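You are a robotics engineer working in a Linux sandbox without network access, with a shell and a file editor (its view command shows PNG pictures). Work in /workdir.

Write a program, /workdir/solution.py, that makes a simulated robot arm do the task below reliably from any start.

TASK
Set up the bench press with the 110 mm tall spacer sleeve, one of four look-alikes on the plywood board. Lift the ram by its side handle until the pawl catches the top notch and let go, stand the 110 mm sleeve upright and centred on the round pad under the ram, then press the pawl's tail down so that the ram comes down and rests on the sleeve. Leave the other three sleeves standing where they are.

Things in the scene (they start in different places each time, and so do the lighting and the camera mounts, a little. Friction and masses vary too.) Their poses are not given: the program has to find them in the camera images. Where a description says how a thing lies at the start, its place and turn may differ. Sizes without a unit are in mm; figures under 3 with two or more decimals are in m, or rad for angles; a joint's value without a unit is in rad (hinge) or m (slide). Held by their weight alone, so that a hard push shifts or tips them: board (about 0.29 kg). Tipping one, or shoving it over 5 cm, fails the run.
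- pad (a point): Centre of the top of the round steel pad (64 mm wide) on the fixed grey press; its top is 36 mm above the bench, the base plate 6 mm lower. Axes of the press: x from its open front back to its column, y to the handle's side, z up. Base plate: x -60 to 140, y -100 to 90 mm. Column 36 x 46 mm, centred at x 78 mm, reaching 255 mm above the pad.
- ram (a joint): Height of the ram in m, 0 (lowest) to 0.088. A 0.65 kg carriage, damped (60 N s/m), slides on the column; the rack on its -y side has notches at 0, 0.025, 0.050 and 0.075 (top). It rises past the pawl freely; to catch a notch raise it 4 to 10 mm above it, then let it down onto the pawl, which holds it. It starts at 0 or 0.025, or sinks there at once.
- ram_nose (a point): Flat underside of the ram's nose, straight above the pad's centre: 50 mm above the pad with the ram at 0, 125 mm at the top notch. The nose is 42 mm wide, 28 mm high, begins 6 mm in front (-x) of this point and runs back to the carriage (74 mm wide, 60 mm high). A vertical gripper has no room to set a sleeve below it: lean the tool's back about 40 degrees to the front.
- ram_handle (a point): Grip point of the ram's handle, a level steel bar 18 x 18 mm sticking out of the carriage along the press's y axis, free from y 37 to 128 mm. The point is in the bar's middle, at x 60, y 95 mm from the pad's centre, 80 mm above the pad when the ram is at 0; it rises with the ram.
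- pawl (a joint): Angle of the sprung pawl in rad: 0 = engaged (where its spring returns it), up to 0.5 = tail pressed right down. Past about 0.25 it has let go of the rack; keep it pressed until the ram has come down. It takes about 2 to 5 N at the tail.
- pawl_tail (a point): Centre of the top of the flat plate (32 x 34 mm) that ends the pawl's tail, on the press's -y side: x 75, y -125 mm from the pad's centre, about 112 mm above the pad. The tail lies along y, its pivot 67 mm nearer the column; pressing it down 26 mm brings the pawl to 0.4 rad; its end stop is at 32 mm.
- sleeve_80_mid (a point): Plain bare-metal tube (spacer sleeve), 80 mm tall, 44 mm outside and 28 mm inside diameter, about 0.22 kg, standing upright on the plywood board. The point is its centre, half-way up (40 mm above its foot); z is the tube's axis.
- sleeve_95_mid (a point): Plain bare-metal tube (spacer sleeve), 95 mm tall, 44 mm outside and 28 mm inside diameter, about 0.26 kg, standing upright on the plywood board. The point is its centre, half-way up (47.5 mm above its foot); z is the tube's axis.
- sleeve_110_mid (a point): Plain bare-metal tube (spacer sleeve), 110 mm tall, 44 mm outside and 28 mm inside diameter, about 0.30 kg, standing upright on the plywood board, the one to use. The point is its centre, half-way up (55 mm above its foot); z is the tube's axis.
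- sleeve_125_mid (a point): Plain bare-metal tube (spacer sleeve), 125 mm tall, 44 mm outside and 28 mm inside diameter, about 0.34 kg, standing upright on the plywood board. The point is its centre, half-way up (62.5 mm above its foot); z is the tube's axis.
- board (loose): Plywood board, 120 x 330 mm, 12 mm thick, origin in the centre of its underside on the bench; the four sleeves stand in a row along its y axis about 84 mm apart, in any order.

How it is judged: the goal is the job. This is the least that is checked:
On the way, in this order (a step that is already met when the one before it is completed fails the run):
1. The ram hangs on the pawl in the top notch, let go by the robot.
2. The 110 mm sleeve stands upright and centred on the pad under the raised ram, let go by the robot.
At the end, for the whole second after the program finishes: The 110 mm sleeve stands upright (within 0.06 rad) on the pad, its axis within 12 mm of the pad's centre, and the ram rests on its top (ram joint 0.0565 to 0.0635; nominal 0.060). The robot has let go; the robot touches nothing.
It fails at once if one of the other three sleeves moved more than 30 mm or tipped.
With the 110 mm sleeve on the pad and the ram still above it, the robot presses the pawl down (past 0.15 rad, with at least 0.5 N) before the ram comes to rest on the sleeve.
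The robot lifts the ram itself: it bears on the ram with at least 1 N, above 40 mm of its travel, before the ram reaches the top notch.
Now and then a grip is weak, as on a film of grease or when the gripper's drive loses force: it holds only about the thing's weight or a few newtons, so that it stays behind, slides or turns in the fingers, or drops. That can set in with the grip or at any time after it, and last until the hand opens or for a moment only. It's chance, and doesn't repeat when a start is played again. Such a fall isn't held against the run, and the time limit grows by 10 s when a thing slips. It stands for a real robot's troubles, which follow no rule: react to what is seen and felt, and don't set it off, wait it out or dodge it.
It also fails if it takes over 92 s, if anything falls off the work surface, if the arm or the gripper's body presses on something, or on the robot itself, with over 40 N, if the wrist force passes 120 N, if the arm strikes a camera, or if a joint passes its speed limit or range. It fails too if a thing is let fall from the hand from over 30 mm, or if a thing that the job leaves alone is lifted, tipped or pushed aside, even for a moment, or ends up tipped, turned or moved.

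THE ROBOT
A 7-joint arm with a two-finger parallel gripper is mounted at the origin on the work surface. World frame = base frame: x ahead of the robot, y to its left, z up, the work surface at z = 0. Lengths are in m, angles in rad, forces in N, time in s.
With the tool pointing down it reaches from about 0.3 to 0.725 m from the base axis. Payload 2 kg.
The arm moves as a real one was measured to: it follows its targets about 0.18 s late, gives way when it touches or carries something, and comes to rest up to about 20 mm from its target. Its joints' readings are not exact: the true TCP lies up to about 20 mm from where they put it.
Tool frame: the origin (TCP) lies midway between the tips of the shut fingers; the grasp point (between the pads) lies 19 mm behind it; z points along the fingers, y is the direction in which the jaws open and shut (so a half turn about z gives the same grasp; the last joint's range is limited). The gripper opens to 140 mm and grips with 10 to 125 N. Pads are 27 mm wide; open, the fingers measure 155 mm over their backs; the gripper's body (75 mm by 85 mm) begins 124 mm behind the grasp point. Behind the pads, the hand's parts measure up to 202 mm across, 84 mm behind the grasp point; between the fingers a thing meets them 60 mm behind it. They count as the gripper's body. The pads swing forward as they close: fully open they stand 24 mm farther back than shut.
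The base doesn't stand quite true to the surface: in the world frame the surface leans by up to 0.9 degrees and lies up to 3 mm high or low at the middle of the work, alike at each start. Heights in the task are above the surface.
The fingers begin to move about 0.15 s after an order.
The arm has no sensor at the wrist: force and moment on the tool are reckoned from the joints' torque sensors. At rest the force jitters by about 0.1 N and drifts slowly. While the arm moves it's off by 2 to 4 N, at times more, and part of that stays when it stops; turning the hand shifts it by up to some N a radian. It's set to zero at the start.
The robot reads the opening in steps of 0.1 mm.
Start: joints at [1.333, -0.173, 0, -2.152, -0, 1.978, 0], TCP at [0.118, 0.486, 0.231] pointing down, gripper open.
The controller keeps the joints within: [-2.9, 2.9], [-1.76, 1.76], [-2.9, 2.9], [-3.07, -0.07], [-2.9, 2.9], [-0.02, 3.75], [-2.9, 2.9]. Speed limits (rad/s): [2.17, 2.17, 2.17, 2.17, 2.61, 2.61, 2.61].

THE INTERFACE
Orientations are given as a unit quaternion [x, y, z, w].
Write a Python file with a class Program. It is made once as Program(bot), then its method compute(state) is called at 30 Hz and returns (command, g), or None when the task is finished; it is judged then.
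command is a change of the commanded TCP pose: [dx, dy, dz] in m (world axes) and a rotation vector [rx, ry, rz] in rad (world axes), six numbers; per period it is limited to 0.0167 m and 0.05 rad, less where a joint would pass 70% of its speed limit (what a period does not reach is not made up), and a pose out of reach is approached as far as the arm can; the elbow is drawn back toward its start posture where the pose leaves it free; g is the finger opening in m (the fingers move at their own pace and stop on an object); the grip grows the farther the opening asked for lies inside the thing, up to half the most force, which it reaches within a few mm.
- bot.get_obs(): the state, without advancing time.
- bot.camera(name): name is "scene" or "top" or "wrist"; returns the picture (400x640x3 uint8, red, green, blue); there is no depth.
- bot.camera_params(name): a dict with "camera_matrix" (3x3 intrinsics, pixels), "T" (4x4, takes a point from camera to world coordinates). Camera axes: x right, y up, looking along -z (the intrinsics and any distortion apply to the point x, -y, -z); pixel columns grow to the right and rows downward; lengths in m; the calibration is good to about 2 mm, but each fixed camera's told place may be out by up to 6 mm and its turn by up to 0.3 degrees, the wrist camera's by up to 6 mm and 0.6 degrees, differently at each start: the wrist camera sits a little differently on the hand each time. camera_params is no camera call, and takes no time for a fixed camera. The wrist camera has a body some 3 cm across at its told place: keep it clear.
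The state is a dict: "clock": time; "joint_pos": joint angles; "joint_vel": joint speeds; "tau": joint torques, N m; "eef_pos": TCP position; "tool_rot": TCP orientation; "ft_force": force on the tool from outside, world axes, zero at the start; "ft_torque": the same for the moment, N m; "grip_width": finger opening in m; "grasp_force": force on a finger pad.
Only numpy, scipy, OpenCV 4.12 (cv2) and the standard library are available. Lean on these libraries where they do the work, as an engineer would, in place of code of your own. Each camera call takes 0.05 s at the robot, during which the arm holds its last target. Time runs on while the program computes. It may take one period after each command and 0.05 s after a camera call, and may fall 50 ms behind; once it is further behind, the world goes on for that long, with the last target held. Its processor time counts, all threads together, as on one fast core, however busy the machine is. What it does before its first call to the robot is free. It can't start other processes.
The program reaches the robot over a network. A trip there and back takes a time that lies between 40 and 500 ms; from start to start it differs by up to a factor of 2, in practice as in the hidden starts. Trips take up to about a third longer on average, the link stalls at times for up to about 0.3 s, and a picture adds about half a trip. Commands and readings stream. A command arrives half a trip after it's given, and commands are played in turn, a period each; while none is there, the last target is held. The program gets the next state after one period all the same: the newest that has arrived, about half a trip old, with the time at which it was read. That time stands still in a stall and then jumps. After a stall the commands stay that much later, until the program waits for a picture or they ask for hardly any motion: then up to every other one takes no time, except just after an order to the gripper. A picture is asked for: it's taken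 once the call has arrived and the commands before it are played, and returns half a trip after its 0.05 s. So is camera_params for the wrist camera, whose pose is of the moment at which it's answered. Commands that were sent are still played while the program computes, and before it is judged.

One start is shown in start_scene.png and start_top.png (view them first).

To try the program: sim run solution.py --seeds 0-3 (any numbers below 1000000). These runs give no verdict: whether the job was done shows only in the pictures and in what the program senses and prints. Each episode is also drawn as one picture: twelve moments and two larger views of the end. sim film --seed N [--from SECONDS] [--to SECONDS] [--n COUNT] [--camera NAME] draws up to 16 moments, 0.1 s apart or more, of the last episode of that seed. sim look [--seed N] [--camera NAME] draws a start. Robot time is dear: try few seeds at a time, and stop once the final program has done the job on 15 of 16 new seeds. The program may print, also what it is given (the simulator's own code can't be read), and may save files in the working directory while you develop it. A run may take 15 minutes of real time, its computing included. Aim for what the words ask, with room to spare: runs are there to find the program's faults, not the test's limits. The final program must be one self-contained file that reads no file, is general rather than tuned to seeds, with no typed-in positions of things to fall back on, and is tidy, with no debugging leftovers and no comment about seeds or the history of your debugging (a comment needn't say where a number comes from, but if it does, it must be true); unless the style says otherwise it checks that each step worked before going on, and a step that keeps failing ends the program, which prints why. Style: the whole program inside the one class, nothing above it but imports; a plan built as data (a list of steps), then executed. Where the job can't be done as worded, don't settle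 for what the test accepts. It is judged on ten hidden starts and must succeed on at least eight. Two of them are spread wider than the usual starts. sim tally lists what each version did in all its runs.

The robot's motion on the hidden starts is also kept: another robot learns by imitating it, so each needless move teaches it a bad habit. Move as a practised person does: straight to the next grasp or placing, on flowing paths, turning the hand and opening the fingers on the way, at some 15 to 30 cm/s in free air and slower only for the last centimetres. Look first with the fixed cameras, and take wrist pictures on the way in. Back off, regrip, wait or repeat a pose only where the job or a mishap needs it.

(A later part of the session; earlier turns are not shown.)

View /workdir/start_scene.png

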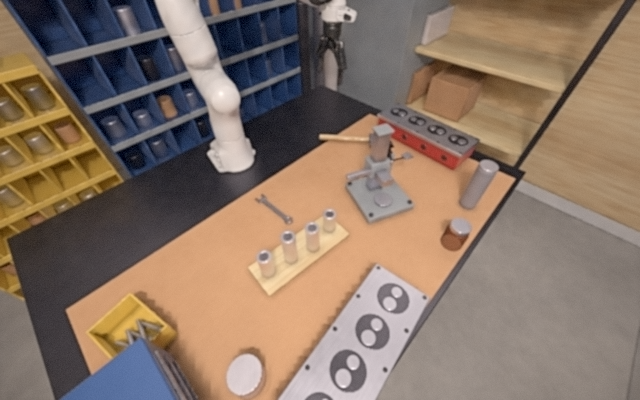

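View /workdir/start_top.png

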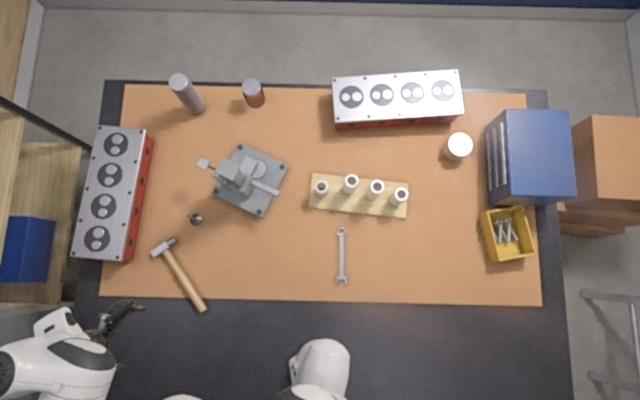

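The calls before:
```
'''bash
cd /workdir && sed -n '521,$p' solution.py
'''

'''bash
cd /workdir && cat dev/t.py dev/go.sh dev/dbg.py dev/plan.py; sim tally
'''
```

```text
        for route, samples, hard in zip(routes, poses, strain):
            if hard < 6 and not self.meets_clutter(samples):
                spare = np.min(self.clearance(samples, 2 * self.RADIUS, carrying=True) - margin)
                if spare > 0:
                    return list(route[1:])
                if spare > -0.012:
                    tight.append((spare, list(route[1:])))
        return max(tight, key=lambda entry: entry[0])[1] if tight else None

    def meets_clutter(self, poses):
        """Whether the carried sleeve passes low where the top picture shows something unknown."""
        feet = poses[:, :3] - self.GRASP_DEPTH * self.frames(poses)[:, :3, 2]
        feet[:, 2] -= self.LENGTH - self.GRIP_BELOW_TOP
        rims = feet[:, None] + self.circle([0, 0, 0], self.RADIUS + 0.015, 12)[:, :3]
        blocked = self.sample(self.overview["free"], self.project(self.overview, rims)) == 0
        return blocked[feet[:, 2] < self.BOARD_TOP + self.HEIGHTS[-1] + 0.015].any()

    def clearance(self, poses, opening, carrying=False):
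        """Least distance from the hand, and the sleeve it carries, to the press and other sleeves."""
        blend = np.array([[(a * b * c) for a in (u, 1 - u) for b in (v, 1 - v) for c in (w, 1 - w)]
                          for u in (0, 1) for v in np.linspace(0, 1, 6) for w in (0, 1)])
        camera = self.mount[:3, 3] + np.array(list(itertools.product((-0.018, 0.018), repeat=3)))
        hull = np.vstack([camera, *(blend @ self.hand_parts(opening))]).astype(np.float32)
        frames = self.frames(poses).astype(np.float32)
        points = hull @ frames[:, :3, :3].transpose(0, 2, 1) + frames[:, None, :3, 3]
        if carrying:
            grasp = frames[:, :3, 3] - self.GRASP_DEPTH * frames[:, :3, 2]
            tube = np.vstack([self.circle([0, 0, self.GRIP_BELOW_TOP - drop], self.RADIUS, 10)[:, :3]
                              for drop in np.linspace(0, self.LENGTH, 5)])
            points = np.concatenate([points, grasp[:, None] + tube], axis=1)
        gaps = [np.maximum(np.linalg.norm(points[..., :2] - top[:2], axis=-1) - self.RADIUS, points[..., 2] - top[2])
                for top in np.delete(self.sleeves, self.WANTED, axis=0)]
        local = self.on_press(points)
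        for box in self.boxes(self.ram):
            gaps.append(np.max([np.abs(local[..., k] - box[k].mean()) - np.ptp(box[k]) / 2 for k in range(3)], axis=0))
        return np.min(gaps, axis=(0, 2))

    def strain(self, poses):
        """How awkward each pose is for the arm: 0 if comfortable, infinite if out of reach."""
        q, reached = self.joint_angles(poses)
        slack = np.minimum(q - self.JOINT_MIN, self.JOINT_MAX - q).min(axis=1)
        stretch = q[:, 3] + 1.2         # the arm is straight with the fourth joint near -0.47
        strain = (np.maximum(0.45 - slack, 0) / 0.17) ** 2 + (np.maximum(stretch, 0) / 0.22) ** 2
        return np.where(reached, strain, np.inf)

    def joint_angles(self, poses):
        """Joint angles for the poses with the elbow up, and whether each pose is reached."""
        goals = self.frames(poses)
        azimuth = np.arctan2(poses[:, 1], poses[:, 0])
        q = np.tile([0, 0.3, 0, -1.9, 0, 2.2, 0], (len(poses), 1))
        q[:, 0], q[:, 6] = azimuth, azimuth - poses[:, 3]
        used = [0, 1, 3, 4, 5, 6]
        for _ in range(14):
            links = self.link_frames(q)[:, used]
            tool = links[:, -1]
            turn = Rotation.from_matrix(goals[:, :3, :3] @ tool[:, :3, :3].transpose(0, 2, 1)).as_rotvec()
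            error = np.c_[goals[:, :3, 3] - tool[:, :3, 3], turn]
            axes = links[..., :3, 2]
            rows = np.dstack([np.cross(axes, tool[:, None, :3, 3] - links[..., :3, 3]), axes])
            step = np.linalg.solve(rows @ rows.transpose(0, 2, 1) + 1e-3 * np.eye(6), rows @ error[..., None])
            q[:, used] += np.clip(step[..., 0], -0.3, 0.3)
        return q, np.linalg.norm(error, axis=1) < 0.003

    # ------------------------------------------------------------------ motion

    def timed(self, path):
        """One pose per period from the goal through the (pose, speed) waypoints, corners rounded."""
        corners = [self.goal] + [pose for pose, _ in path]
        poses = np.vstack([self.goal] + [np.linspace(a, b, 4)[1:] for a, b in zip(corners, corners[1:])])
        legs = np.diff(poses, axis=0)
        angles, reached = self.joint_angles(poses)
        if not reached[1:].all():
            raise RuntimeError("the way leads out of the arm's reach")
        durations = np.max([np.linalg.norm(legs[:, :3], axis=1) / np.repeat([speed for _, speed in path], 3),
                            np.linalg.norm(legs[:, 3:], axis=1) / self.TURN_RATE,
                            np.abs(np.diff(angles, axis=0)).max(axis=1) / self.JOINT_RATE], axis=0)
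        times = np.r_[0, np.cumsum(durations + 1e-6)]
        window = np.hanning(15 if times[-1] > 1 else 11)
        lead = (len(window) - 3) * self.DT
        braking = 0.3 if times[-1] > 1 else 1e-6       # the arm swings after a sharp stop from speed
        clock = np.arange(-lead, times[-1] + braking + lead + self.DT, self.DT)
        clock -= np.clip(clock - times[-1] + braking, 0, 2 * braking) ** 2 / (4 * braking)
        return np.array([np.convolve(np.interp(clock, times, column), window / window.sum(), "valid")
                         for column in poses.T]).T

    def move(self, path, watch=lambda: False):
        """Follows the waypoints; watch() is called every period and stops the move by returning true."""
        for pose in self.timed(path):
            if np.linalg.norm(self.state["ft_force"]) > self.BUMP:
                raise RuntimeError("the hand ran into something")
            if watch():
                return
            self.goal = pose
            yield self.command()
        self.goal = path[-1][0].copy()

    def hold(self, seconds):
        for _ in range(round(seconds / self.DT)):
            yield self.command()

    def wait_for(self, condition, seconds):
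        for _ in range(round(seconds / self.DT)):
            if condition():
                return
            yield self.command()

    def miss(self):
        return np.linalg.norm(self.state["eef_pos"] - self.goal[:3])

    def settle(self, tolerance):
        yield from self.wait_for(lambda: self.miss() < tolerance, 1.2 + self.delay())

    def come_to_rest(self, within=0.025):
        """Waits until the arm will have stopped by the time the next call reaches it."""
        slow = 0.01 + 0.1 * np.median(self.trips)
        yield from self.hold(0.1)
        yield from self.wait_for(lambda: self.pace() < slow and self.miss() < within, 1 + self.delay())

    def close_on(self, size, around):
        """Grips a thing of the given size, afresh if the grip feels weak; lets go if that fails."""
        for _ in range(2):
            self.opening, self.trimming = size - 0.015, False
            yield from self.wait_for(lambda: self.state["grasp_force"] > 30 and self.state["grip_width"] < size + 0.001,
                                     0.8 + self.delay())
            there = self.state["grip_width"] < size + 0.003 and not self.lost(size)
            if there and self.state["grasp_force"] > self.FIRM:
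                return True
            yield from self.let_go(around)
            if not there:
                break
        return False

    def let_go(self, opening):
        self.opening = opening
        yield from self.wait_for(lambda: self.state["grip_width"] > opening - 0.004, 1 + self.delay())
        self.trimming = True

    def lost(self, size):
        return self.state["grip_width"] < size - 0.010

    def delay(self):
        """Time from giving a command until the state shows it carried out."""
        return self.ARM_LAG + (np.median(self.trips) if self.trips else 0.0)

    def velocity(self):
        (then, before), (now, after) = self.track[-5:][0], self.track[-1]
        return self.difference(after, before) / max(now - then, self.DT)

    def pace(self):
        velocity = self.velocity()
        return np.linalg.norm(velocity[:3]) + 0.2 * np.linalg.norm(velocity[3:])

    def command(self):
        if not self.track or self.state["clock"] > self.track[-1][0]:
            self.track.append((self.state["clock"], self.measured()))
            if self.trimming:
                self.update_trim()
        frame = self.nudged(self.frames(self.goal), self.trim)
        change = self.difference(frame, self.sent[-1])
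        self.sent.append(frame)
        lift = np.clip(self.ARM_GIVE * self.load * (self.goal[:2] @ self.goal[:2]) - self.sag, -0.002, 0.002)
        self.sag += lift
        change[2] += lift
        return change, self.opening

    def update_trim(self):
        """Learns how far the arm stays from the command that it should be showing by now."""
        now = len(self.sent) - 1 - round(self.delay() / self.DT)
        before, due, after = (self.sent[max(now + k, 0)] for k in (-6, 0, 4))
        velocity = max(self.difference(after, before) / (10 * self.DT), self.velocity(), key=np.linalg.norm)
        error = self.difference(due, self.measured()) - self.trim
        for part, slow in ((slice(0, 3), 0.02), (slice(3, 6), 0.05)):
            # Along the motion, a late state cannot be told from an offset.
            v = velocity[part]
            error[part] -= v * (v @ error[part]) / (v @ v + slow ** 2)
        pace = np.linalg.norm(velocity[:3]) + 0.3 * np.linalg.norm(velocity[3:])
        self.trim += 0.12 / (1 + (pace / 0.1) ** 4) * np.clip(error, -0.015, 0.015)
        self.trim = np.clip(self.trim, -0.1, 0.1)

    # ------------------------------------------------------------------ geometry

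    @staticmethod
    def frame(rotation, position):
        frame = np.eye(4)
        frame[:3, :3], frame[:3, 3] = rotation, position
        return frame

    @staticmethod
    def frames(poses):
        frames = np.zeros(poses.shape[:-1] + (4, 4))
        frames[..., :3, :3] = Rotation.from_euler("ZY", poses[..., 3:]).as_matrix() * [1, -1, -1]
        frames[..., :3, 3], frames[..., 3, 3] = poses[..., :3], 1
        return frames

    @staticmethod
    def transform(frame, points):
        return points @ frame[:3, :3].T + frame[:3, 3]

    @staticmethod
    def difference(a, b):
        return np.r_[a[:3, 3] - b[:3, 3], Rotation.from_matrix(a[:3, :3] @ b[:3, :3].T).as_rotvec()]

    def nudged(self, frame, change):
        return self.frame(Rotation.from_rotvec(change[3:]).as_matrix() @ frame[:3, :3], frame[:3, 3] + change[:3])

    def measured(self):
        return self.frame(Rotation.from_quat(self.state["tool_rot"]).as_matrix(), self.state["eef_pos"])

    def link_frames(self, q):
        frames = [np.eye(4)]
        for (a, d, alpha), angle in zip(self.LINKS, q.T):
            joint = np.tile(self.frame(np.eye(3), [0, 0, d]), (len(q), 1, 1))
            joint[:, 0, 0] = joint[:, 1, 1] = np.cos(angle)
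            joint[:, 1, 0], joint[:, 0, 1] = np.sin(angle), -np.sin(angle)
            link = self.frame(Rotation.from_rotvec([np.radians(alpha), 0, 0]).as_matrix(), [a, 0, 0])
            frames.append(frames[-1] @ link @ joint)
        return np.stack(frames[1:], axis=1)

    @staticmethod
    def hand_parts(opening):
        """The eight corners of each convex part of the hand, in the tool frame."""
        s = 500 * opening
        back = 25 * (opening / 0.14) ** 2
        finger = [      # half width, then a (y inside, y outside, z) at either end; mm
            (13.5, (s, s + 7.5, -back), (s, s + 9, -65 - back)),
            (13.5, (s + 3, s + 31, -66 - back), (s + 3, s + 33, -88 - back)),
            (18.0, (s + 3, s + 16, -70 - back), (5, 21, -165)),
            (13.5, (s + 20, s + 33, -76 - back), (48, 64, -165)),
        ]
        parts = [[(x, side * y, z) for x in (-half, half) for *ys, z in ends for y in ys]
                 for side in (-1, 1) for half, *ends in finger]
        parts.append([(side * x, y, z) for side in (-1, 1) for x, z in ((17, -143), (37.5, -195)) for y in (-43, 43)])
        return np.array(parts) / 1000

    def boxes(self, ram):
        parts = [*self.PARTS.values(), *self.UNFITTED_PARTS.values()]
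        boxes = np.array([part[:3] for part in parts]) / 1000
        boxes[[part[3] for part in parts], 2] += ram
        return boxes

    # ------------------------------------------------------------------ wire models
    # A wire model is an array of rows: a point on an edge, and the edge's direction there.

    @staticmethod
    def circle(centre, radius, count):
        angle = np.linspace(0, 2 * np.pi, count, endpoint=False)
        cos, sin, zero = np.cos(angle), np.sin(angle), np.zeros(count)
        return np.c_[centre + radius * np.c_[cos, sin, zero], -sin, cos, zero]

    def ring_edges(self, top):
        return np.vstack([self.circle(top, self.RIM, 36), self.circle(top, self.BORE, 28)])

    def sleeve_edges(self, eye):
        """Top ring, sides and near half of the foot of a sleeve whose top is the origin."""
        foot = self.circle([0, 0, -self.LENGTH], self.RADIUS, 48)
        bearing, spread = np.arctan2(eye[1], eye[0]), np.arccos(min(self.RADIUS / np.hypot(*eye[:2]), 1))
        sides = [(self.RADIUS * np.cos(angle), self.RADIUS * np.sin(angle), z, 0, 0, 1)
                 for angle in (bearing - spread, bearing + spread) for z in np.linspace(-self.LENGTH, -0.01, 16)]
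        return np.vstack([self.ring_edges([0, 0, 0]), foot[foot[:, :2] @ eye[:2] > self.RADIUS ** 2], sides])

    def press_edges(self):
        """Wire models of the press's fixed parts, and of those that ride with the ram."""
        fixed = [self.circle([0, 0, 0], self.PAD_RADIUS, 30)]
        fixed += [self.circle(np.array([x, y, -1]) / 1000, 0.008, 12) for x, y in self.BOLTS]
        riding = []
        for name, (*box, rides) in self.PARTS.items():
            spacing = 10 if name in ("base", "column") else 5
            for axis in range(3):
                spans = list(box)
                spans[axis] = np.linspace(*box[axis], np.ptp(box[axis]) // spacing + 2)[1:-1]
                points = np.array(list(itertools.product(*spans))).reshape(-1, 3) / 1000
                (riding if rides else fixed).append(np.c_[points, np.tile(np.eye(3)[axis], (len(points), 1))])
        return np.vstack(fixed), np.vstack(riding)

    @staticmethod
    def fingertip_edges():
        """Outline of the wide open fingers' pads as the wrist camera sees them."""
        half, inner, outer, tip = 0.012, 0.070, 0.077, -0.025
        rows = []
        for side in (-1, 1):
            rows += [(x, side * inner, tip, 1, 0, 0) for x in np.linspace(-half, half, 9)[1:-1]]
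            rows += [(-half, side * y, tip, 0, 1, 0) for y in np.linspace(inner, outer, 5)[1:-1]]
            for z in tip - np.linspace(0.003, 0.035, 9):
                rows += [(half, side * inner, z, 0, 0, 1), (-half, side * outer, z, 0, 0, 1)]
        return np.array(rows)

    # ------------------------------------------------------------------ pictures
< truncated lines 288-320 >
....measured()) / 3
        view["hand"] = self.nudged(self.measured(), back)
        view["eye"] = view["hand"] @ self.mount
        return view

    def mask_hand(self, view, hand, border):
        for part in self.hand_parts(self.state["grip_width"]):
            self.blank(view["free"], view, self.transform(hand, part))
        view["free"] = cv2.erode(view["free"], np.ones((border, border), np.uint8), borderValue=0)

    @staticmethod
    def view(image, lens, eye):
        """Warmth (red against blue) sets bare metal off from wood and mat, in light or shade."""
        red, green, blue = cv2.split(image)
        warmth = (red - blue) / (red + blue + 10)
        light = np.log((red + green + blue) / 3 + 15)
        smooth = [cv2.GaussianBlur(channel, (0, 0), 0.8) for channel in (light, 3 * warmth)]
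        slopes = cv2.merge([cv2.Sobel(channel, -1, *order, scale=1 / 8)
                            for channel in smooth for order in ((1, 0), (0, 1))])
        return {"warmth": warmth, "light": light, "slopes": slopes, "lens": lens, "eye": eye,
                "free": np.ones(light.shape, np.uint8)}

    @staticmethod
    def projection(view):
        return view["lens"] @ np.diag([1, -1, -1]) @ np.linalg.inv(view["eye"])[:3]

    def project(self, view, points):
        rays = self.transform(self.projection(view), points)
        return rays[..., :2] / np.maximum(rays[..., 2:], 1e-3)

    def blank(self, mask, view, corners):
        cv2.fillConvexPoly(mask, cv2.convexHull(self.project(view, corners).astype(np.int32)), 0)

    @staticmethod
    def sample(image, pixels):
        grid = pixels.reshape(-1, pixels.shape[-2], 2).astype(np.float32)
        return cv2.remap(image, grid, None, cv2.INTER_LINEAR).reshape(pixels.shape[:-1] + image.shape[2:])

    def plan_view(self, view, channel, height, area, cell):
        """One channel of a picture laid out on the level plane at the given height."""
        plane = np.array([[cell, 0, area[0]], [0, cell, area[1]], [0, 0, height], [0, 0, 1]])
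        size = round((area[2] - area[0]) / cell), round((area[3] - area[1]) / cell)
        return cv2.warpPerspective(view[channel], self.projection(view) @ plane, size,
                                   flags=cv2.INTER_LINEAR | cv2.WARP_INVERSE_MAP, borderMode=cv2.BORDER_REPLICATE)

    # ------------------------------------------------------------------ finding things

    def ring_map(self, view, height, area, cell=0.002):
        """How much each place looks like a sleeve's top: a grey rim, brighter than its hole."""
        reach = round(0.032 / cell)
        r = np.hypot(*np.mgrid[-reach:reach + 1, -reach:reach + 1]) * cell
        hole, rim, around = (zone / zone.sum() for zone in
                             (r < 0.011, (r > 0.015) & (r < 0.021), (r > 0.025) & (r < 0.032)))
        grey = cv2.filter2D(self.plan_view(view, "warmth", height, area, cell), -1, around - rim)
        bright = cv2.filter2D(self.plan_view(view, "light", height, area, cell), -1, rim - hole)
        return np.sqrt(np.maximum(grey, 0) * np.maximum(bright, 0))

    def ring_spots(self, view, height, area, cell=0.002):
        """The likeliest sleeve tops on the plane at the given height, and their scores."""
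        rings = self.ring_map(view, height, area, cell)
        peaks = np.argwhere((rings == ndimage.maximum_filter(rings, 21)) & (rings > 0.03))
        peaks = peaks[np.argsort(-rings[tuple(peaks.T)])[:10]]
        return np.c_[area[:2] + peaks[:, ::-1] * cell, np.full(len(peaks), height)], rings[tuple(peaks.T)]

    def find_sleeves(self, top, scene, cell=0.002):
        """Tops of the four sleeves from short to tall; their heights come from the two views."""
        levels = self.BOARD_TOP + np.array(self.HEIGHTS)
        spots, scores = self.ring_spots(top, levels.mean(), self.SEARCH_AREA)
        rows = []
        for four in map(list, itertools.combinations(range(len(spots)), 4)):
            spread = spots[four, :2] - spots[four, :2].mean(axis=0)
            along, across = np.linalg.svd(spread)[2] @ spread.T
            if np.abs(np.diff(np.sort(along)) - self.PITCH).max() < 0.03 and np.abs(across).max() < 0.03:
                rows.append(four)
        if not rows:
            return None
        row = spots[max(rows, key=lambda four: scores[four].sum())]

        eye = top["eye"][:3, 3]
        rays = row - eye
        options = eye + rays[:, None] * ((levels - eye[2]) / rays[:, 2:])[..., None]    # sleeve, level, xyz
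        area = np.r_[row[:, :2].min(axis=0) - 0.08, row[:, :2].max(axis=0) + 0.08]
        shifts = np.mgrid[-12:13, -12:13].reshape(2, -1).T      # the cameras disagree, alike for all four
        support = np.array([self.sample(self.ring_map(scene, level, area),
                                        (options[:, k, None, :2] - area[:2]) / cell + shifts)
                            for k, level in enumerate(levels)])
        order = max(itertools.permutations(range(4)), key=lambda o: support[range(4), o].sum(axis=0).max())
        return options[order, range(4)]

    def find_press(self, top, scene, cell=0.005):
        """Rough frame of the press: its grey base plate, turned so that its tall parts are grey too."""
        warmth = self.plan_view(top, "warmth", self.PAD_TOP - 0.006, self.SEARCH_AREA, cell)
        mat = np.percentile(warmth, 65)
        grey = np.clip(1 - warmth / mat, 0, 1).astype(np.float32)
        grid = np.mgrid[-36:37, -36:37][::-1].transpose(1, 2, 0) * cell
        plates = []
        for yaw in np.radians(np.arange(0, 90, 5)):
            outside = np.abs(grid @ Rotation.from_euler("z", yaw).as_matrix()[:2, :2]).max(axis=-1) - 0.0975
            plate, border = outside < 0, (outside > 0.005) & (outside < 0.03)
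            _, score, _, spot = cv2.minMaxLoc(cv2.filter2D(grey, -1, plate / plate.sum() - border / border.sum()))
            plates.append((score, yaw, spot))
        _, yaw, spot = max(plates)
        centre = np.r_[self.SEARCH_AREA[:2] + np.array(spot) * cell, self.PAD_TOP]
        turns = Rotation.from_euler("z", yaw + np.arange(4) * np.pi / 2).as_matrix()
        marks = np.array([self.TAIL, [0.078, 0, 0.255], self.HANDLE + [0, 0.025, 0.02]])

        def warmth_at_marks(frame):
            return sum(np.clip(self.sample(cv2.blur(view["warmth"], (3, 3)),
                                           self.project(view, self.transform(frame, marks))), 0, mat).sum()
                       for view in (top, scene))

        return min((self.frame(turn, centre - turn @ [0.04, -0.005, 0]) for turn in turns), key=warmth_at_marks)

    def mark_clutter(self, top):
        """Marks as not free whatever is neither mat nor wood, nor the press or a sleeve."""
        mat = np.percentile(self.plan_view(top, "warmth", 0, self.SEARCH_AREA, 0.005), 65)
        clutter = np.uint8(np.abs(cv2.blur(top["warmth"], (3, 3)) / mat - 1) > 0.45)
        known = [self.at_press(list(itertools.product(*(box + [-0.012, 0.012]))))
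                 for box in self.boxes(self.ram)]
        known += [np.vstack([self.circle([x, y, level], self.RADIUS + 0.01, 12)[:, :3] for level in (0, z)])
                  for x, y, z in self.sleeves]
        for corners in known:
            self.blank(clutter, top, corners)
        top["free"] = 1 - cv2.morphologyEx(clutter, cv2.MORPH_OPEN, np.ones((5, 5), np.uint8))
        return top

    # ------------------------------------------------------------------ fitting wire models

    def fit_press(self, view, frame, ram, reach, depth, doubt, sleeve=None):
        """Frame of the press near frame, and the match.

        sleeve is the top, in the press's frame, of a sleeve that hides part of the press.
        """
        edges, boxes = np.vstack([self.fixed_edges, self.ram_edges + [0, 0, ram, 0, 0, 0]]), self.boxes(ram)
        if sleeve is not None:
            extent = [[-self.RADIUS, self.RADIUS]] * 2 + [[-self.LENGTH, 0]]
            boxes = [*boxes, sleeve[:, None] + extent]
        found = self.search(view, self.in_sight(view, edges, frame, boxes)[::2], frame, reach, depth)
        return self.refine(view, self.in_sight(view, edges, found, boxes), found, doubt)

    def fit_ram(self, view, frame, heights, *options):
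        """Fits the press for each height of the ram; returns (match, height, frame), the best first."""
        fits = [self.fit_press(view, frame, ram, *options) for ram in heights]
        return sorted(((match, ram, found) for ram, (found, match) in zip(heights, fits)), reverse=True)

    def ram_in_scene(self, heights, sleeve=None):
        view = self.picture("scene")
        self.mask_hand(view, self.measured(), 9)
        return self.fit_ram(view, self.press_in_scene, heights, 0, 0, (0.002,) * 6, sleeve)

    def fit_sleeves(self, view):
        """Shifts all the sleeves onto the rings in the picture, then fits the wanted one alone."""
        rings = np.vstack([self.ring_edges(top) for top in self.sleeves])
        shift = self.search(view, self.in_sight(view, rings, np.eye(4)), np.eye(4), 0.035, 0.025)
        shift, _ = self.refine(view, self.in_sight(view, rings, shift), shift, self.FROM_AFAR)
        sleeves = self.transform(shift, self.sleeves)
        top, match = self.fit_ring(view, sleeves[self.WANTED], 0.005, depth=0)
        alone, alone_match = self.fit_ring(view, self.sleeves[self.WANTED], 0.035)
        if alone_match > match + 0.08:      # it no longer stands where it did among the others
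            sleeves, top, match = self.sleeves, alone, alone_match
        if match > self.RING_MATCH:
            self.sleeves = sleeves
            self.sleeves[self.WANTED] = top
        return match > self.RING_MATCH

    def fit_ring(self, view, top, reach, depth=0.025):
        """Centre of a level ring near top, and the match; with no depth to search, its height is trusted."""
        ring = self.ring_edges(top)
        shift = self.search(view, self.in_sight(view, ring, np.eye(4)), np.eye(4), reach, depth)
        seen = self.in_sight(view, ring, shift)
        shift, match = self.refine(view, seen, shift, (0.01, 0.01, 0.01 if depth else 0.002) + (0.01,) * 3)
        return self.transform(shift, top), match * min(2 * len(seen) / len(ring), 1)

    def fit_sleeve(self, view, frame):
        """Frame of one sleeve's top near frame, and the match. It may have swung about the jaws' axis."""
        fits = []
        for swing in (0, -0.12, 0.12, -0.25, 0.25, -0.4, 0.4):
            start = self.nudged(frame, np.r_[0, 0, 0, swing * view["hand"][:3, 1]])
            start[:3, 3] += self.GRIP_BELOW_TOP * (start[:3, 2] - frame[:3, 2])
            edges = self.sleeve_edges(self.transform(np.linalg.inv(start), view["eye"][:3, 3]))
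            found = self.search(view, self.in_sight(view, edges, start), start, 0.03, 0.017)
            found, match = self.refine(view, self.in_sight(view, edges, found), found, self.IN_HAND)
            fits.append((found, match - 0.04 * bool(swing)))
            if fits[0][1] > 0.46:
                break
        return max(fits, key=lambda fit: fit[1])

    def in_sight(self, view, edges, frame, boxes=()):
        points = edges[:, :3]
        rays = self.transform(np.linalg.inv(frame), view["eye"][:3, 3]) - points + 1e-9
        seen = self.sample(view["free"], self.project(view, self.transform(frame, points))) > 0
        for box in boxes:
            crossings = (box + [3e-4, -3e-4] - points[..., None]) / rays[..., None]
            seen &= np.maximum(crossings.min(axis=2).max(axis=1), 0) > crossings.max(axis=2).min(axis=1)
        return edges[seen]

    def outline(self, view, edges, frame):
        """Pixels of the edges, and their normals in the picture."""
        pixels = self.project(view, self.transform(frame, edges[:, :3]))
        along = self.project(view, self.transform(frame, edges[:, :3] + 1e-3 * edges[:, 3:])) - pixels
        normals = along[:, ::-1] * [1, -1] / (np.linalg.norm(along, axis=1, keepdims=True) + 1e-9)
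        return pixels, normals.astype(np.float32)

    def contrast(self, view, pixels, normals):
        """Strength, from 0 to 1, of the picture's edges across the normals."""
        slopes = self.sample(view["slopes"], pixels)
        across = [slopes[..., k] * normals[:, 0] + slopes[..., k + 1] * normals[:, 1] for k in (0, 2)]
        strength = np.sqrt(across[0] ** 2 + across[1] ** 2)
        return strength / (strength + 0.04)

    def search(self, view, edges, frame, reach, depth):
        """Shifts the model across and along the line of sight to where it meets the most edges."""
        if len(edges) < 12:
            return frame
        points = self.transform(frame, edges[:, :3])
        sight = points.mean(axis=0) - view["eye"][:3, 3]
        distance = np.linalg.norm(sight)
        step = 2.5 * distance / view["lens"][0, 0]
        n, m = int(reach / step), int(depth / 0.008)
        grid = np.mgrid[-n:n + 1, -n:n + 1, -m:m + 1].reshape(3, -1).T * [step, step, 0.008]
        shifts = grid[np.hypot(grid[:, 0], grid[:, 1]) <= reach] @ [*view["eye"][:3, :2].T, sight / distance]
        camera = self.projection(view)
        rays = np.float32(self.transform(camera, points)) + np.float32(shifts @ camera[:, :3].T)[:, None]
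        score = self.contrast(view, rays[..., :2] / rays[..., 2:], self.outline(view, edges, frame)[1]).mean(axis=1)
        return self.frame(frame[:3, :3], frame[:3, 3] + shifts[score.argmax()])

    def refine(self, view, edges, frame, doubt):
        """Pulls the model onto the nearest edges; returns its frame and the match, from 0 to 1."""
        if len(edges) < 12:
            return frame, 0.0
        centre = self.transform(frame, edges[:, :3]).mean(axis=0)

        def moved(x):
            change = x * doubt
            turn = cv2.Rodrigues(change[3:])[0]
            return self.frame(turn, centre - turn @ centre + change[:3]) @ frame

        def residuals(x, targets, normals, weights, scale):
            pixels = self.project(view, self.transform(moved(x), edges[:, :3]))
            miss = ((pixels - targets) * normals).sum(axis=1) / scale
            return np.r_[weights * np.sign(miss) * np.sqrt(np.log1p(miss ** 2)), x]

        x = np.zeros(6)
        for width in (5, 5, 4, 3, 2, 2):
            pixels, normals = self.outline(view, edges, moved(x))
            offsets = np.linspace(-width, width, 8 * width + 1)[:, None]
            peaks = self.contrast(view, pixels + offsets[..., None] * normals, normals)
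            peaks *= peaks == ndimage.maximum_filter1d(peaks, 3, axis=0, mode="constant", cval=1)
            best = (peaks * np.exp(-0.5 * (offsets / width) ** 2)).argmax(axis=0)
            strength = peaks[best, range(len(best))]
            x = least_squares(residuals, x, method="lm", max_nfev=30,
                              args=(pixels + offsets[best] * normals, normals, strength, 0.3 * width)).x
        return moved(x), float(np.mean(strength * np.exp(-0.5 * offsets[best, 0] ** 2)))
```

```text
exec(open('dev/plan.py').read().split('out={}')[0])
from scipy.spatial.transform import Rotation
import copy
d=pickle.load(open(f'data/s0.pkl','rb'));P=Program(Bot(d));P.compute(d['state']);P.compute(d['state'])
P.mount=np.linalg.inv(P.measured())@d['wrist_p']['T'];P.overview['free'][:]=1
rng=np.random.default_rng(0);bad=0;n=0;W=[]
while n<300:
    pad=np.array([rng.uniform(.45,.66),rng.uniform(0,.3),.036]);yaw=np.radians(rng.uniform(140,185))
    if np.hypot(*pad[:2])>.69: continue
    P.press=P.frame(Rotation.from_euler('z',yaw).as_matrix(),pad)
    c=np.array([rng.uniform(.38,.64),rng.uniform(-.36,-.1)]);a=np.radians(rng.uniform(-60,60));u=np.array([-np.sin(a),np.cos(a)]);v=np.array([u[1],-u[0]])
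    xy=c+np.outer(rng.permutation(4)-1.5,u)*.084+np.outer(rng.uniform(-.012,.012,4),v)+np.outer(rng.uniform(-.005,.005,4),u)
    P.sleeves=np.c_[xy,.012+np.array(P.HEIGHTS)];r=np.hypot(*xy.T)
    if r.max()>.72 or r.min()<.33 or P.on_press(P.sleeves)[:,1].min()<.155: continue
    n+=1;P.ram=.075;P.goal=P.handle_pose();st='grasp'
    try:
        t=time.time();P.choose_grasp();st='over';w=P.way_over(P.backed_off(P.pick,.115));tr=P.timed(w);t=time.time()-t
        c1=P.clearance(tr[12::3],.068).min();s1=P.strain(tr[::3]).max();P.goal=P.pick;c2=P.clearance(np.linspace(P.pick,w[-1][0],6),.068).min();st='carry'
        tr=P.timed([(P.route[0],.12)]+[(p,.2) for p in P.route[1:]]);c3=P.clearance(tr[::2],.044,True).min();s3=P.strain(tr[::3]).max()
        P.goal=P.holding(P.at_press(P.SEAT),*P.route[-1][3:]);st='pawl';look=P.pawl_pose(.05);tr=P.timed(P.round_column(look)+[(look,.28)]);s4=P.strain(tr[::3]).max()
        W.append((c1,c2,c3,-s1,-s3,-s4,-t))
        if min(c1-.008,c2,c3)<.007 or max(s1,s3,s4)>5: print(n,pad,np.degrees(yaw).round(),P.sleeves[2],np.degrees(P.pick[3:]).round(),np.array(W[-1]))
    except RuntimeError as e: bad+=1;print('BAD',st,e,pad,np.degrees(yaw).round(),P.sleeves[2],np.degrees(a).round())
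print(bad,np.percentile(W,[0,5,50],axis=0))
#!/bin/bash
cd /workdir; cat solution.py dev/dbg.py | sed "s/FAULT=None/FAULT=${F:-None}/" > dev/run.py
for s in "$@"; do rm -f data/last.pk; sim run dev/run.py --seeds $s-$s | grep -v '^1 run' | tee data/r$s.txt; mv data/last.pk data/r$s.pk; done

import pickle as _pk, time as _tm
_Base=Program
class Program(_Base):
    FAULT=None
    def __init__(s,bot):
        super().__init__(bot); s.log=[]; s.pics=[]; s.fits=[]; s.stepname=''
        def wrap(n,f):
            def g():
                s.stepname=n; print('%.1f'%s.state['clock'],n); s.dump()
                return (yield from f())
            return g
        s.plan=[(n,wrap(n,f),*r) for n,f,*r in s.plan]
        np.set_printoptions(precision=1,suppress=True,linewidth=200)
    def dump(s,force=False):
        if not hasattr(s,'f'): s.f=open('/workdir/data/last.pk','wb'); s.n=dict(log=0,pics=0,fits=0)
        _pk.dump({k:getattr(s,k)[n:] for k,n in s.n.items()},s.f); s.f.flush(); s.n={k:len(getattr(s,k)) for k in s.n}
    def compute(s,st):
        try: r=super().compute(st)
        except Exception: s.dump(True); raise
        if r is not None and s.FAULT:
            name,t0,n,g=s.FAULT
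            if s.stepname.startswith(name):
                s.fk=getattr(s,'fk',0)+1
                if t0*30<s.fk<=t0*30+n: r=(r[0],g)
        s.dump()
        if r is not None: s.log.append((s.stepname,st,s.goal.copy(),s.trim.copy(),r[1],s.press,s.delay()))
        return r
    def view(s,image,lens,eye):
        v=_Base.view(image,lens,eye); v['k']=len(s.pics); s.pics.append(dict(img=image.astype(np.uint8),state=s.state,step=s.stepname,lens=lens)); return v
    def refine(s,view,edges,frame,doubt,*a):
        f,m=super().refine(view,edges,frame,doubt,*a)
        s.pics[view['k']].update(eye=view['eye'])
        s.fits.append((view['k'],m,s.project(view,s.transform(f,edges[:,:3])),f)); return f,m
    def fit_press(s,view,frame,ram,*a):
        f,m=super().fit_press(view,frame,ram,*a)
        if not getattr(s,'multi',0): print('   press d',(f[:3,3]-frame[:3,3])*1000,'rot',np.degrees(s.difference(f,frame)[3:]),'m %.2f'%m); s.pics[view['k']].update(args=(frame,[ram],a),press=f,ram=ram)
        return f,m
    def fit_ram(s,view,frame,rams,*a):
        n=len(s.fits); s.multi=1; o=super().fit_ram(view,frame,rams,*a); s.multi=0; m,r,f=o[0]
        print('   press d',(f[:3,3]-frame[:3,3])*1000,'rot',np.degrees(s.difference(f,frame)[3:]),'ram',r,'m',[round(x[1],2) for x in s.fits[n:]])
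        s.pics[view['k']].update(args=(frame,rams,a),press=f,ram=r)
        s.fits[n:]=[max(s.fits[n:],key=lambda x:x[1])]
        return o
    def fit_sleeve(s,view,frame,*a):
        n=len(s.fits); f,m=super().fit_sleeve(view,frame,*a)
        print('   sleeve d',(f[:3,3]-frame[:3,3])*1000,'rot',np.degrees(s.difference(f,frame)[3:]),'onpress',s.on_press(f[:3,3])*1000,s.on_press(f[:3,3]-.11*f[:3,2])*1000,'m',[round(x[1],2) for x in s.fits[n:]])
        s.fits[n:]=[max(s.fits[n:],key=lambda x:x[1])]; s.pics[view['k']].update(sleeve=f,sleeve0=frame)
        return f,m
    def fit_sleeves(s,view):
        a=s.sleeves.copy(); r=super().fit_sleeves(view); print('   sleeves d',(s.sleeves-a)[2]*1000,(s.sleeves-a).mean(0)*1000,'m',[round(f[1],2) for f in s.fits[-3:]],'pick',np.degrees(s.pick[3:])); return r
    def picture(s,n):
        a=s.state; v=super().picture(n); print('   pic %.2f moved %.1f'%(s.trips[-1],1000*np.linalg.norm(s.state['eef_pos']-a['eef_pos'])),end=''); return v
import sys,pickle,time,numpy as np
sys.path.insert(0,'.')
from solution import Program
np.set_printoptions(precision=3,suppress=True,linewidth=200)
class Bot:
    def __init__(s,d): s.d=d
    def get_obs(s): return s.d['state']
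    def camera(s,n): return s.d[n]
    def camera_params(s,n): return s.d[n+'_p']
out={}
for s in range(24):
    d=pickle.load(open(f'data/s{s}.pkl','rb'));P=Program(Bot(d));P.compute(d['state']);t=time.time()
    P.compute(d['state']);t1=time.time()-t;ram=P.ram;out[s]=P.press,P.sleeves
    P.mount=np.linalg.inv(P.measured())@d['wrist_p']['T'];P.ram=.075;P.goal=P.handle_pose();t=time.time();ok=P.choose_grasp();t=time.time()-t
    r=P.route
    print(s,ram,ok,'%.2f %.2f'%(t1,t),'r %.2f'%np.hypot(*P.sleeves[2,:2]),np.degrees(P.pick[3:]).round(),'room',P.clearance(P.pick[None],.068),'strain',P.strain(np.array([P.pick]+(r or []))).round(1),P.strain(np.array([P.pawl_pose(.05),P.pawl_pose(-.03)])).round(1),*((np.degrees(r[-1][3]).round(),'rise %.3f'%(r[2][2]-r[-1][2]),'out %.3f'%np.linalg.norm(r[1][:2]-r[0][:2])) if r else ()))
pickle.dump(out,open('data/rough.pk','wb'))

for lean in (35,45):
  for turn in (20,40,50,60):
    h=P.press_heading(-np.radians(turn));l=-np.radians(lean);P.sleeves=P.sleeves+[0,-1,0]
    ps=np.array([P.holding(P.doorway(h,o,.007),h,l) for o in (.08,.05,.025,0)])
    end=P.holding(P.at_press([0,0,.11]),h,l);P.goal=end;look=P.pawl_pose(.05)
    tr=P.timed(P.round_column(look)+[(look,.28)])
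    print(lean,turn,P.clearance(ps,.044),P.clearance(end[None],.068),P.clearance(tr[::5],.03))
version 1, dev/grab.py: 1 runs, on seeds 0; peak wrist force 0 N, highest fall 0 mm, largest shift of a thing to be left alone 0 mm
version 2, dev/grab.py: 24 runs, on seeds 0-23; peak wrist force 0 N, highest fall 0 mm, largest shift of a thing to be left alone 0 mm
version 3, dev/e1.py: 1 runs, on seeds 0; peak wrist force 2 N, highest fall 0 mm, largest shift of a thing to be left alone 0 mm
version 4, dev/run.py: 1 runs, on seeds 0; peak wrist force 120 N, highest fall 0 mm, largest shift of a thing to be left alone 0 mm
version 5, dev/run.py: 1 runs, on seeds 0; peak wrist force 16 N, highest fall 0 mm, largest shift of a thing to be left alone 0 mm
version 6, dev/run.py: 3 runs, on seeds 1-3; peak wrist force 43 N, highest fall 0 mm, largest shift of a thing to be left alone 0 mm
version 7, dev/run.py: 3 runs, on seeds 3-5; peak wrist force 16 N, highest fall 0 mm, largest shift of a thing to be left alone 0 mm
version 8, dev/run.py: 4 runs, on seeds 6-9; peak wrist force 17 N, highest fall 0 mm, largest shift of a thing to be left alone 0 mm
version 9, dev/run.py: 1 runs, on seeds 10; peak wrist force 17 N, highest fall 0 mm, largest shift of a thing to be left alone 0 mm
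version 10, dev/run.py: 1 runs, on seeds 11; peak wrist force 16 N, highest fall 37 mm, largest shift of a thing to be left alone 0 mm
The program as it stands hasn't run.
```

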